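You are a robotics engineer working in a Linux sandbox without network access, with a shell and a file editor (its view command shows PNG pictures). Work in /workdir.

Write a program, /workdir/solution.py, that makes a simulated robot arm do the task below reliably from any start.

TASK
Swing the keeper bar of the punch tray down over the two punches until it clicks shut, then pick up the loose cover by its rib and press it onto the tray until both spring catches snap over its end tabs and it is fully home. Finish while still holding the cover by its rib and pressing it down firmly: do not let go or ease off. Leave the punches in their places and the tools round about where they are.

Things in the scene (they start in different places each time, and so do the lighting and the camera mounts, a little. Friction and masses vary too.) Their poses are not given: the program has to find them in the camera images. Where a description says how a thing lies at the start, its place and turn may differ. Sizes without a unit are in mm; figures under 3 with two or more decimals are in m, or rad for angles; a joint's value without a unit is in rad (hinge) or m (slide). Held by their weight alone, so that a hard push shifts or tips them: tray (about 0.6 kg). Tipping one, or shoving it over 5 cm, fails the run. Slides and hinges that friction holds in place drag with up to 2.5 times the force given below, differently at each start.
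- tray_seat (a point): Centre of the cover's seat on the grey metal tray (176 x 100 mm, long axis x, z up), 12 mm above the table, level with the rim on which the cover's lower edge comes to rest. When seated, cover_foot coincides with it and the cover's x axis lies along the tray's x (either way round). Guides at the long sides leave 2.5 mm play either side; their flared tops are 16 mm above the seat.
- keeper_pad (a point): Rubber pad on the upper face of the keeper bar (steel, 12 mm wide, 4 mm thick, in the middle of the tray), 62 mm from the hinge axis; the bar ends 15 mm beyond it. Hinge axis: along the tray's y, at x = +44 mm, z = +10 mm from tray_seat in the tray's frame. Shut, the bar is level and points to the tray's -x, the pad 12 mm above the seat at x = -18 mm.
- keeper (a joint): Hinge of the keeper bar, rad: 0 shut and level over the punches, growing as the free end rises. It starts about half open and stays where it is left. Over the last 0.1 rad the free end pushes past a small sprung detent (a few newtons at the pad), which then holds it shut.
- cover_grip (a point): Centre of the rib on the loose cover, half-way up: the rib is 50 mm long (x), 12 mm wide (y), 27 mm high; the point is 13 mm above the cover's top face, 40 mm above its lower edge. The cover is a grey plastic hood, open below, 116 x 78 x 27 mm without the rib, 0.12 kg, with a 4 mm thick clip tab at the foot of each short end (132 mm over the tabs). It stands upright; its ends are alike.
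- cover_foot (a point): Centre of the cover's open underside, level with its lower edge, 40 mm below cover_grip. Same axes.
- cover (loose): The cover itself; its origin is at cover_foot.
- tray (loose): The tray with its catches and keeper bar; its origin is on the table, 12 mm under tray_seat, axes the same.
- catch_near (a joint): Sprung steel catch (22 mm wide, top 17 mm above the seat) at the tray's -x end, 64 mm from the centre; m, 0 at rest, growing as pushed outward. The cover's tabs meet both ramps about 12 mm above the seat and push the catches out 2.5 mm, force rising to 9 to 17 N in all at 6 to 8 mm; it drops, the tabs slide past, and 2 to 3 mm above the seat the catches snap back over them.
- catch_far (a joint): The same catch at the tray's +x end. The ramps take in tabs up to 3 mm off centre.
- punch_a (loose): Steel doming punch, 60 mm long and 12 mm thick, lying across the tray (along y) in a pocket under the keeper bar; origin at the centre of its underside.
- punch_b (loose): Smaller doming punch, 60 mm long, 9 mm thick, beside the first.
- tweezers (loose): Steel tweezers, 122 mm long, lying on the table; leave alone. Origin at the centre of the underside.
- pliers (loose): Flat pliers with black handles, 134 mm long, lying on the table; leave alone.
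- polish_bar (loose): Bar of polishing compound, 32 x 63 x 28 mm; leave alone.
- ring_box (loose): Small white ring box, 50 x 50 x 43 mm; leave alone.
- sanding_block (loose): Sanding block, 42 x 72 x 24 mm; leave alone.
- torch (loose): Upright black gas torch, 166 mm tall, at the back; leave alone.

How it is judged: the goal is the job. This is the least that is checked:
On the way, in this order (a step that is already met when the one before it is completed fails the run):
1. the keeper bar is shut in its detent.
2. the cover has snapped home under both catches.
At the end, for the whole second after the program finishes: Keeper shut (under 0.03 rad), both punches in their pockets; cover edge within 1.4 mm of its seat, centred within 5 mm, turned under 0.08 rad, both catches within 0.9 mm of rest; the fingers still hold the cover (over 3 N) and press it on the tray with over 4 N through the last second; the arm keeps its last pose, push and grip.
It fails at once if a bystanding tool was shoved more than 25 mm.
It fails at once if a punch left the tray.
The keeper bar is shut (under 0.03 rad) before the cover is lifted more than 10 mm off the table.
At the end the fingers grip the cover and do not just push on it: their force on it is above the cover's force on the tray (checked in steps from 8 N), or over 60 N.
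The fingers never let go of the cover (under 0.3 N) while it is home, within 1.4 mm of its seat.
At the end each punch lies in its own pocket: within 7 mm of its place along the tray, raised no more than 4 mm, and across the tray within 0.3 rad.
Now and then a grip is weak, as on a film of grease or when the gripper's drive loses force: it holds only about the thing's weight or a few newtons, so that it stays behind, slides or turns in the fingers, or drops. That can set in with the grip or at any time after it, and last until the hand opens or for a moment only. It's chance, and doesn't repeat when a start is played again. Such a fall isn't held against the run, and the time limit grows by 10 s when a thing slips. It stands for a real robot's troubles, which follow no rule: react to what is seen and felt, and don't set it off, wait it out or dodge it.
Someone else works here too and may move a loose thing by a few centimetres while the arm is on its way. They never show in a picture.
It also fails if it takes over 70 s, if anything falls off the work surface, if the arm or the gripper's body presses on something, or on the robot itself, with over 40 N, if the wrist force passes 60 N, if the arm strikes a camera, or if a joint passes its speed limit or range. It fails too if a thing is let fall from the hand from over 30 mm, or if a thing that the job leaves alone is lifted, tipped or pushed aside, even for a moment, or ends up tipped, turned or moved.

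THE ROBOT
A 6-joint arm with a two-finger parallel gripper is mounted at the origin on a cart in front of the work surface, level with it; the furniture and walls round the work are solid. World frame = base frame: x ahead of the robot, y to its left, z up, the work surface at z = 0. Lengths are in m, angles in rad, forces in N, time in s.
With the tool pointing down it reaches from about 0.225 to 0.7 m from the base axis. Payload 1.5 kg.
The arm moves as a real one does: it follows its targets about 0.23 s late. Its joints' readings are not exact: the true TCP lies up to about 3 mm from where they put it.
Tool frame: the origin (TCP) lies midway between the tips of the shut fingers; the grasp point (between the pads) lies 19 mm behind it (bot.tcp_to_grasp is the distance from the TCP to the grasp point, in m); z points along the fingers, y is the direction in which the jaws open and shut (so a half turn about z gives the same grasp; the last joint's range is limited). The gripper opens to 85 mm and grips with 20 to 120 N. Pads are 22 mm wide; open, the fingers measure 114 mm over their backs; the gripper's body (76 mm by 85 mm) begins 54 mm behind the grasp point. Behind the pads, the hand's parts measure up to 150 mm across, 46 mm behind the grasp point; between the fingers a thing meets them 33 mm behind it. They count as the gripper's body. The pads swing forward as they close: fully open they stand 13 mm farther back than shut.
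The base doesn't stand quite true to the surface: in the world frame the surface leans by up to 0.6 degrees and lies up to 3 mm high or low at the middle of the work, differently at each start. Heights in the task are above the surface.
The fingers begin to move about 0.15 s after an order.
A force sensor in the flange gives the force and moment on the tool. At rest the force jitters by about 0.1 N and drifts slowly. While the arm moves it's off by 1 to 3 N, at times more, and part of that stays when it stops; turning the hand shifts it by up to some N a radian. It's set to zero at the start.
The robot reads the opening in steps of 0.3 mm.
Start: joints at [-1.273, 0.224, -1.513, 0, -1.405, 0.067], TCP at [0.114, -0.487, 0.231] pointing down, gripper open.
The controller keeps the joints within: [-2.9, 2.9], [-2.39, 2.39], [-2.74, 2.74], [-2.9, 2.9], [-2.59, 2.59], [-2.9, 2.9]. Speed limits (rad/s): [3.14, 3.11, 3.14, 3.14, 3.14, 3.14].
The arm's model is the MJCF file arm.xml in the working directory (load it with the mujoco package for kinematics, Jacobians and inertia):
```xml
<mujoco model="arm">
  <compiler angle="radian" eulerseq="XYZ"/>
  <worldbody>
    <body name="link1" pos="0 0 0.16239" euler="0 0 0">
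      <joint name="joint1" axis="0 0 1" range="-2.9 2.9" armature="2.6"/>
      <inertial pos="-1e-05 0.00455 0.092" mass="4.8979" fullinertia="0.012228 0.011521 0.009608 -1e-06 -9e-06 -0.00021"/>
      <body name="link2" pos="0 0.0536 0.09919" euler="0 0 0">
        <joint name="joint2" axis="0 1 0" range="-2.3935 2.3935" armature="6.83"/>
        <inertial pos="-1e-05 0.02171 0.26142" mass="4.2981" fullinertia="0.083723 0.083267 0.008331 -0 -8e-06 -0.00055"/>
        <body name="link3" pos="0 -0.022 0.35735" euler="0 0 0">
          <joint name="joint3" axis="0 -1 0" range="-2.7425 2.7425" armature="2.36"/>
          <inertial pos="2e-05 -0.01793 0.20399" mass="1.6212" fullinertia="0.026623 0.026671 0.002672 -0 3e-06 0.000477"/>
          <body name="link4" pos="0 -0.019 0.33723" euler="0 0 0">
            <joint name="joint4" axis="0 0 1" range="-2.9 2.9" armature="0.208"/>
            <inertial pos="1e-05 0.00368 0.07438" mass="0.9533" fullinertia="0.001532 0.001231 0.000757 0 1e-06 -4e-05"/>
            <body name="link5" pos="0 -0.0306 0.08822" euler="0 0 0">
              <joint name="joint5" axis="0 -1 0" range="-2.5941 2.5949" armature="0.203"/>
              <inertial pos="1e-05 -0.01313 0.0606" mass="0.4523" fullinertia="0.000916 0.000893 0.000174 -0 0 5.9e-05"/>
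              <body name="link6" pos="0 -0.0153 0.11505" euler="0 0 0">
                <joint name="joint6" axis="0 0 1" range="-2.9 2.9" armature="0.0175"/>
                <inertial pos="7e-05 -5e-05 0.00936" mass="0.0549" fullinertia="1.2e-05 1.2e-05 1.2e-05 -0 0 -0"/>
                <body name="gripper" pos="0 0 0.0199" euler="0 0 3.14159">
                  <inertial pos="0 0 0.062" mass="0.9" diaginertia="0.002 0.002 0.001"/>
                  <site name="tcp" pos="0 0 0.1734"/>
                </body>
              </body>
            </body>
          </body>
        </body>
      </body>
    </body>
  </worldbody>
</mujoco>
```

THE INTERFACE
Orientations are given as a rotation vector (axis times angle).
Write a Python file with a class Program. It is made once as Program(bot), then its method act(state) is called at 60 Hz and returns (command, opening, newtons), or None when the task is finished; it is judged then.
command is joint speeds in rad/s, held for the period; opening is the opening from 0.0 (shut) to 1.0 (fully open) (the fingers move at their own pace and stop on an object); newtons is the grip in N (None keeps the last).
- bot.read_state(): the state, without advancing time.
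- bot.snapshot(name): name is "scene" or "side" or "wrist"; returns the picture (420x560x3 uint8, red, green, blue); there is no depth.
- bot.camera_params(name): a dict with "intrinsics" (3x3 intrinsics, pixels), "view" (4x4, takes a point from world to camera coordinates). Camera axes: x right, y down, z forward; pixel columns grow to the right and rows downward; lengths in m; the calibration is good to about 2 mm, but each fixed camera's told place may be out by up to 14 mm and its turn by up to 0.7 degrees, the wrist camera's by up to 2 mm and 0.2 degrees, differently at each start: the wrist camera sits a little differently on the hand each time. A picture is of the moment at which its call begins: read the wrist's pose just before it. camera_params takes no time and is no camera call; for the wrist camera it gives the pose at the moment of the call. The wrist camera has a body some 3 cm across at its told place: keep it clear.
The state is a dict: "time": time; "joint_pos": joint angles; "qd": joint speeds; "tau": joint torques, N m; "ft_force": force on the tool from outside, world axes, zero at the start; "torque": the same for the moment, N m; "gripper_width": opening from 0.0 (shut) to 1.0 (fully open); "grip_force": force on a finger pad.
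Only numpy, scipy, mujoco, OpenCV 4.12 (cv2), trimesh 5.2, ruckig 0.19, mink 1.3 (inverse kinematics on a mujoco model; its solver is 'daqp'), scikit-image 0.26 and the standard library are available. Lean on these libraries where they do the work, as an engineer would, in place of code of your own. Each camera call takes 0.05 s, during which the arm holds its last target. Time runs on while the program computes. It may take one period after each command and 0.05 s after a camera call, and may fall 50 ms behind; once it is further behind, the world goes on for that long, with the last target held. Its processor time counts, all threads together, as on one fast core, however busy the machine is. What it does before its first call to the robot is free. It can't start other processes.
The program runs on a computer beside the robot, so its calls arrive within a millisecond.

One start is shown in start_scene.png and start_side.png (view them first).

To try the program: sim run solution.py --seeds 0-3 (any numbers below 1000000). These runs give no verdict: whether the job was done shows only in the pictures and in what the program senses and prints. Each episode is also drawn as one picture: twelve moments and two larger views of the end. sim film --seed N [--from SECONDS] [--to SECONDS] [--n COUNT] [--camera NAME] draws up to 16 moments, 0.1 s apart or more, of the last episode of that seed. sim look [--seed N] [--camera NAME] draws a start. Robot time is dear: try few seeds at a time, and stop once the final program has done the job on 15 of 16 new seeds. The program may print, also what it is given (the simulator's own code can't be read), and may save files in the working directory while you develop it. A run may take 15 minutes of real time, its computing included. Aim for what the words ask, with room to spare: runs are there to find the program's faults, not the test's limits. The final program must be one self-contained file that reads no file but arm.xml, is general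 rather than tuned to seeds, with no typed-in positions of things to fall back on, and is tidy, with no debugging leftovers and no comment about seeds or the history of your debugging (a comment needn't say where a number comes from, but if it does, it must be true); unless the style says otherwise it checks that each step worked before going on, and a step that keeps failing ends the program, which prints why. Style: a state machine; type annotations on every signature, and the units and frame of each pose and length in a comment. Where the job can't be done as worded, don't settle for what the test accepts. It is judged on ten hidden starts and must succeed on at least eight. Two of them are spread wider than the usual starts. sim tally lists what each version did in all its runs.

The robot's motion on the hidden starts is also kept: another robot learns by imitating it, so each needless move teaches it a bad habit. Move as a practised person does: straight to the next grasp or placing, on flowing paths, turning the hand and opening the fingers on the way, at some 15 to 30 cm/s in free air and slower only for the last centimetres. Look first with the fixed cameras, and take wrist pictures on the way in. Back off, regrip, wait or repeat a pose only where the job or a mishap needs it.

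View /workdir/start_scene.png

View /workdir/start_side.png

```bash
cd /workdir; ls -la; sim --help; cat arm.xml | head -50; nproc; python -V
```

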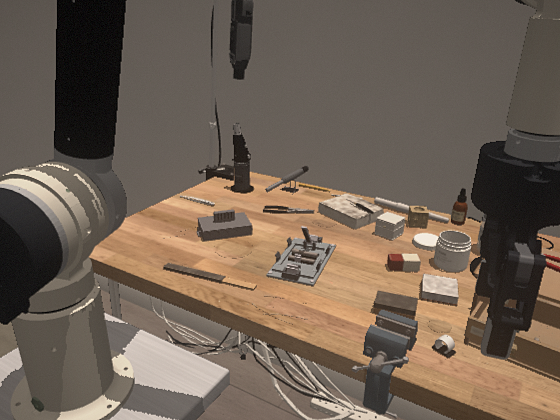

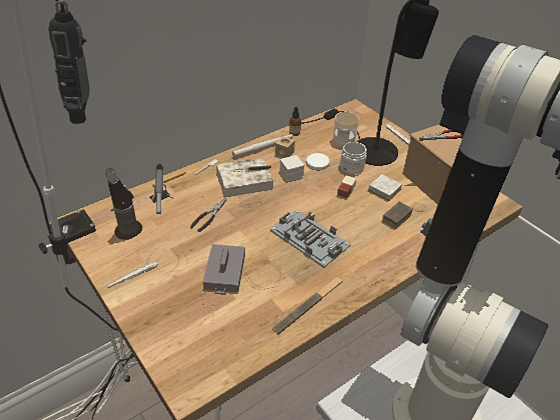

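```text
total 724
drwxr-xr-x  3 agent agent   4096 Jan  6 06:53 .
drwxr-xr-x 23 root  root    4096 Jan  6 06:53 ..
-rw-r--r--  1 agent agent   2072 Jan  1  1970 arm.xml
drwxr-xr-x  2 agent agent   4096 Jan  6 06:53 pics
-rw-r--r--  1 agent agent 372332 Jan  1  1970 start_scene.png
-rw-r--r--  1 agent agent 351486 Jan  1  1970 start_side.png
usage: sim [-h] {run,look,film,tally} ...

positional arguments:
  {run,look,film,tally}

options:
  -h, --help            show this help message and exit
<mujoco model="arm">
  <compiler angle="radian" eulerseq="XYZ"/>
  <worldbody>
    <body name="link1" pos="0 0 0.16239" euler="0 0 0">
      <joint name="joint1" axis="0 0 1" range="-2.9 2.9" armature="2.6"/>
      <inertial pos="-1e-05 0.00455 0.092" mass="4.8979" fullinertia="0.012228 0.011521 0.009608 -1e-06 -9e-06 -0.00021"/>
      <body name="link2" pos="0 0.0536 0.09919" euler="0 0 0">
        <joint name="joint2" axis="0 1 0" range="-2.3935 2.3935" armature="6.83"/>
        <inertial pos="-1e-05 0.02171 0.26142" mass="4.2981" fullinertia="0.083723 0.083267 0.008331 -0 -8e-06 -0.00055"/>
        <body name="link3" pos="0 -0.022 0.35735" euler="0 0 0">
          <joint name="joint3" axis="0 -1 0" range="-2.7425 2.7425" armature="2.36"/>
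          <inertial pos="2e-05 -0.01793 0.20399" mass="1.6212" fullinertia="0.026623 0.026671 0.002672 -0 3e-06 0.000477"/>
          <body name="link4" pos="0 -0.019 0.33723" euler="0 0 0">
            <joint name="joint4" axis="0 0 1" range="-2.9 2.9" armature="0.208"/>
            <inertial pos="1e-05 0.00368 0.07438" mass="0.9533" fullinertia="0.001532 0.001231 0.000757 0 1e-06 -4e-05"/>
            <body name="link5" pos="0 -0.0306 0.08822" euler="0 0 0">
              <joint name="joint5" axis="0 -1 0" range="-2.5941 2.5949" armature="0.203"/>
              <inertial pos="1e-05 -0.01313 0.0606" mass="0.4523" fullinertia="0.000916 0.000893 0.000174 -0 0 5.9e-05"/>
              <body name="link6" pos="0 -0.0153 0.11505" euler="0 0 0">
                <joint name="joint6" axis="0 0 1" range="-2.9 2.9" armature="0.0175"/>
                <inertial pos="7e-05 -5e-05 0.00936" mass="0.0549" fullinertia="1.2e-05 1.2e-05 1.2e-05 -0 0 -0"/>
                <body name="gripper" pos="0 0 0.0199" euler="0 0 3.14159">
                  <inertial pos="0 0 0.062" mass="0.9" diaginertia="0.002 0.002 0.001"/>
                  <site name="tcp" pos="0 0 0.1734"/>
                </body>
              </body>
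            </body>
          </body>
        </body>
      </body>
    </body>
  </worldbody>
</mujoco>4
Python 3.13.15
```

```bash
cd /workdir; for c in run look film tally; do sim $c --help; done; ls pics; pip list 2>/dev/null | head -60; sim tally
```

```bash
cd /workdir; python -c "
import cv2
a=cv2.imread('start_scene.png');b=cv2.imread('start_side.png')
a=cv2.resize(a[190:300,180:360],None,fx=6,fy=6,interpolation=cv2.INTER_CUBIC)
b=cv2.resize(b[195:305,190:370],None,fx=6,fy=6,interpolation=cv2.INTER_CUBIC)
cv2.imwrite('/tmp/z.png',cv2.vconcat([a,b]))"
```

View /tmp/z.png

```text
usage: sim run [-h] [--seeds SEEDS] [--film] program

positional arguments:
  program

options:
  -h, --help     show this help message and exit
  --seeds SEEDS
  --film
usage: sim look [-h] [--seed SEED] [--camera CAMERA]

options:
  -h, --help       show this help message and exit
  --seed SEED
  --camera CAMERA
usage: sim film [-h] [--seed SEED] [--from START] [--to STOP] [--n N]
                [--camera CAMERA]

options:
  -h, --help       show this help message and exit
  --seed SEED
  --from START
  --to STOP
  --n N
  --camera CAMERA
usage: sim tally [-h] [program]

positional arguments:
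  program

options:
  -h, --help  show this help message and exit
no runs yet
```

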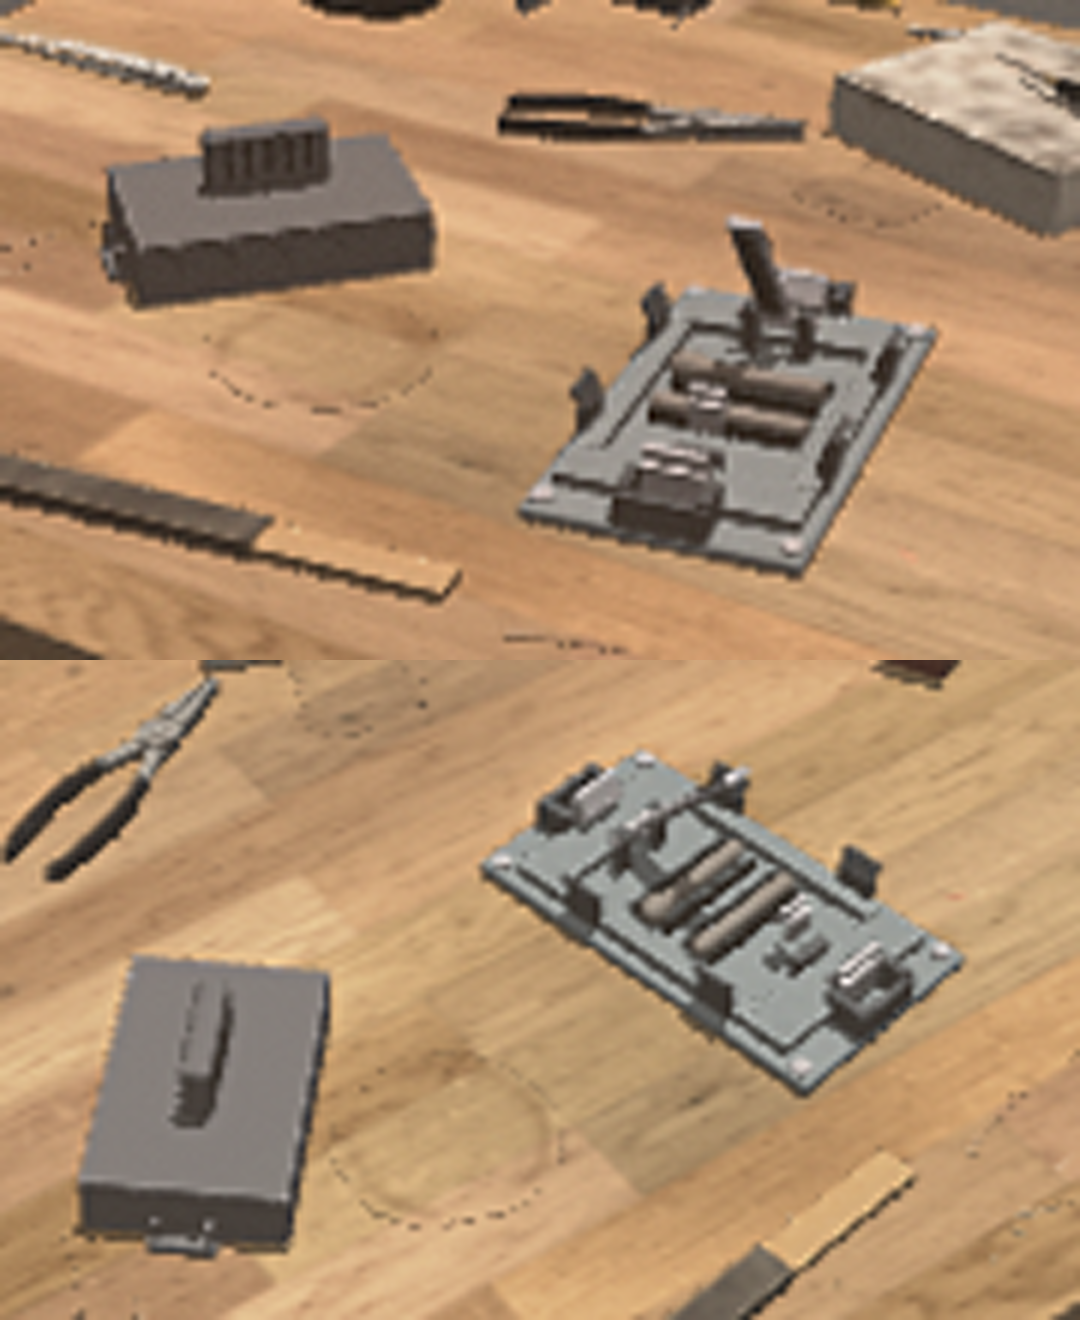

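```bash
cd /workdir; for s in 1 2 3 4 5 6; do sim look --seed $s; done; sim look --seed 1 --camera wrist; ls pics
```

```text
picture: /workdir/pics/look_1.png
picture: /workdir/pics/look_2.png
picture: /workdir/pics/look_3.png
picture: /workdir/pics/look_4.png
picture: /workdir/pics/look_5.png
picture: /workdir/pics/look_6.png
picture: /workdir/pics/look_7.png
look_1.png
look_2.png
look_3.png
look_4.png
look_5.png
look_6.png
look_7.png
```

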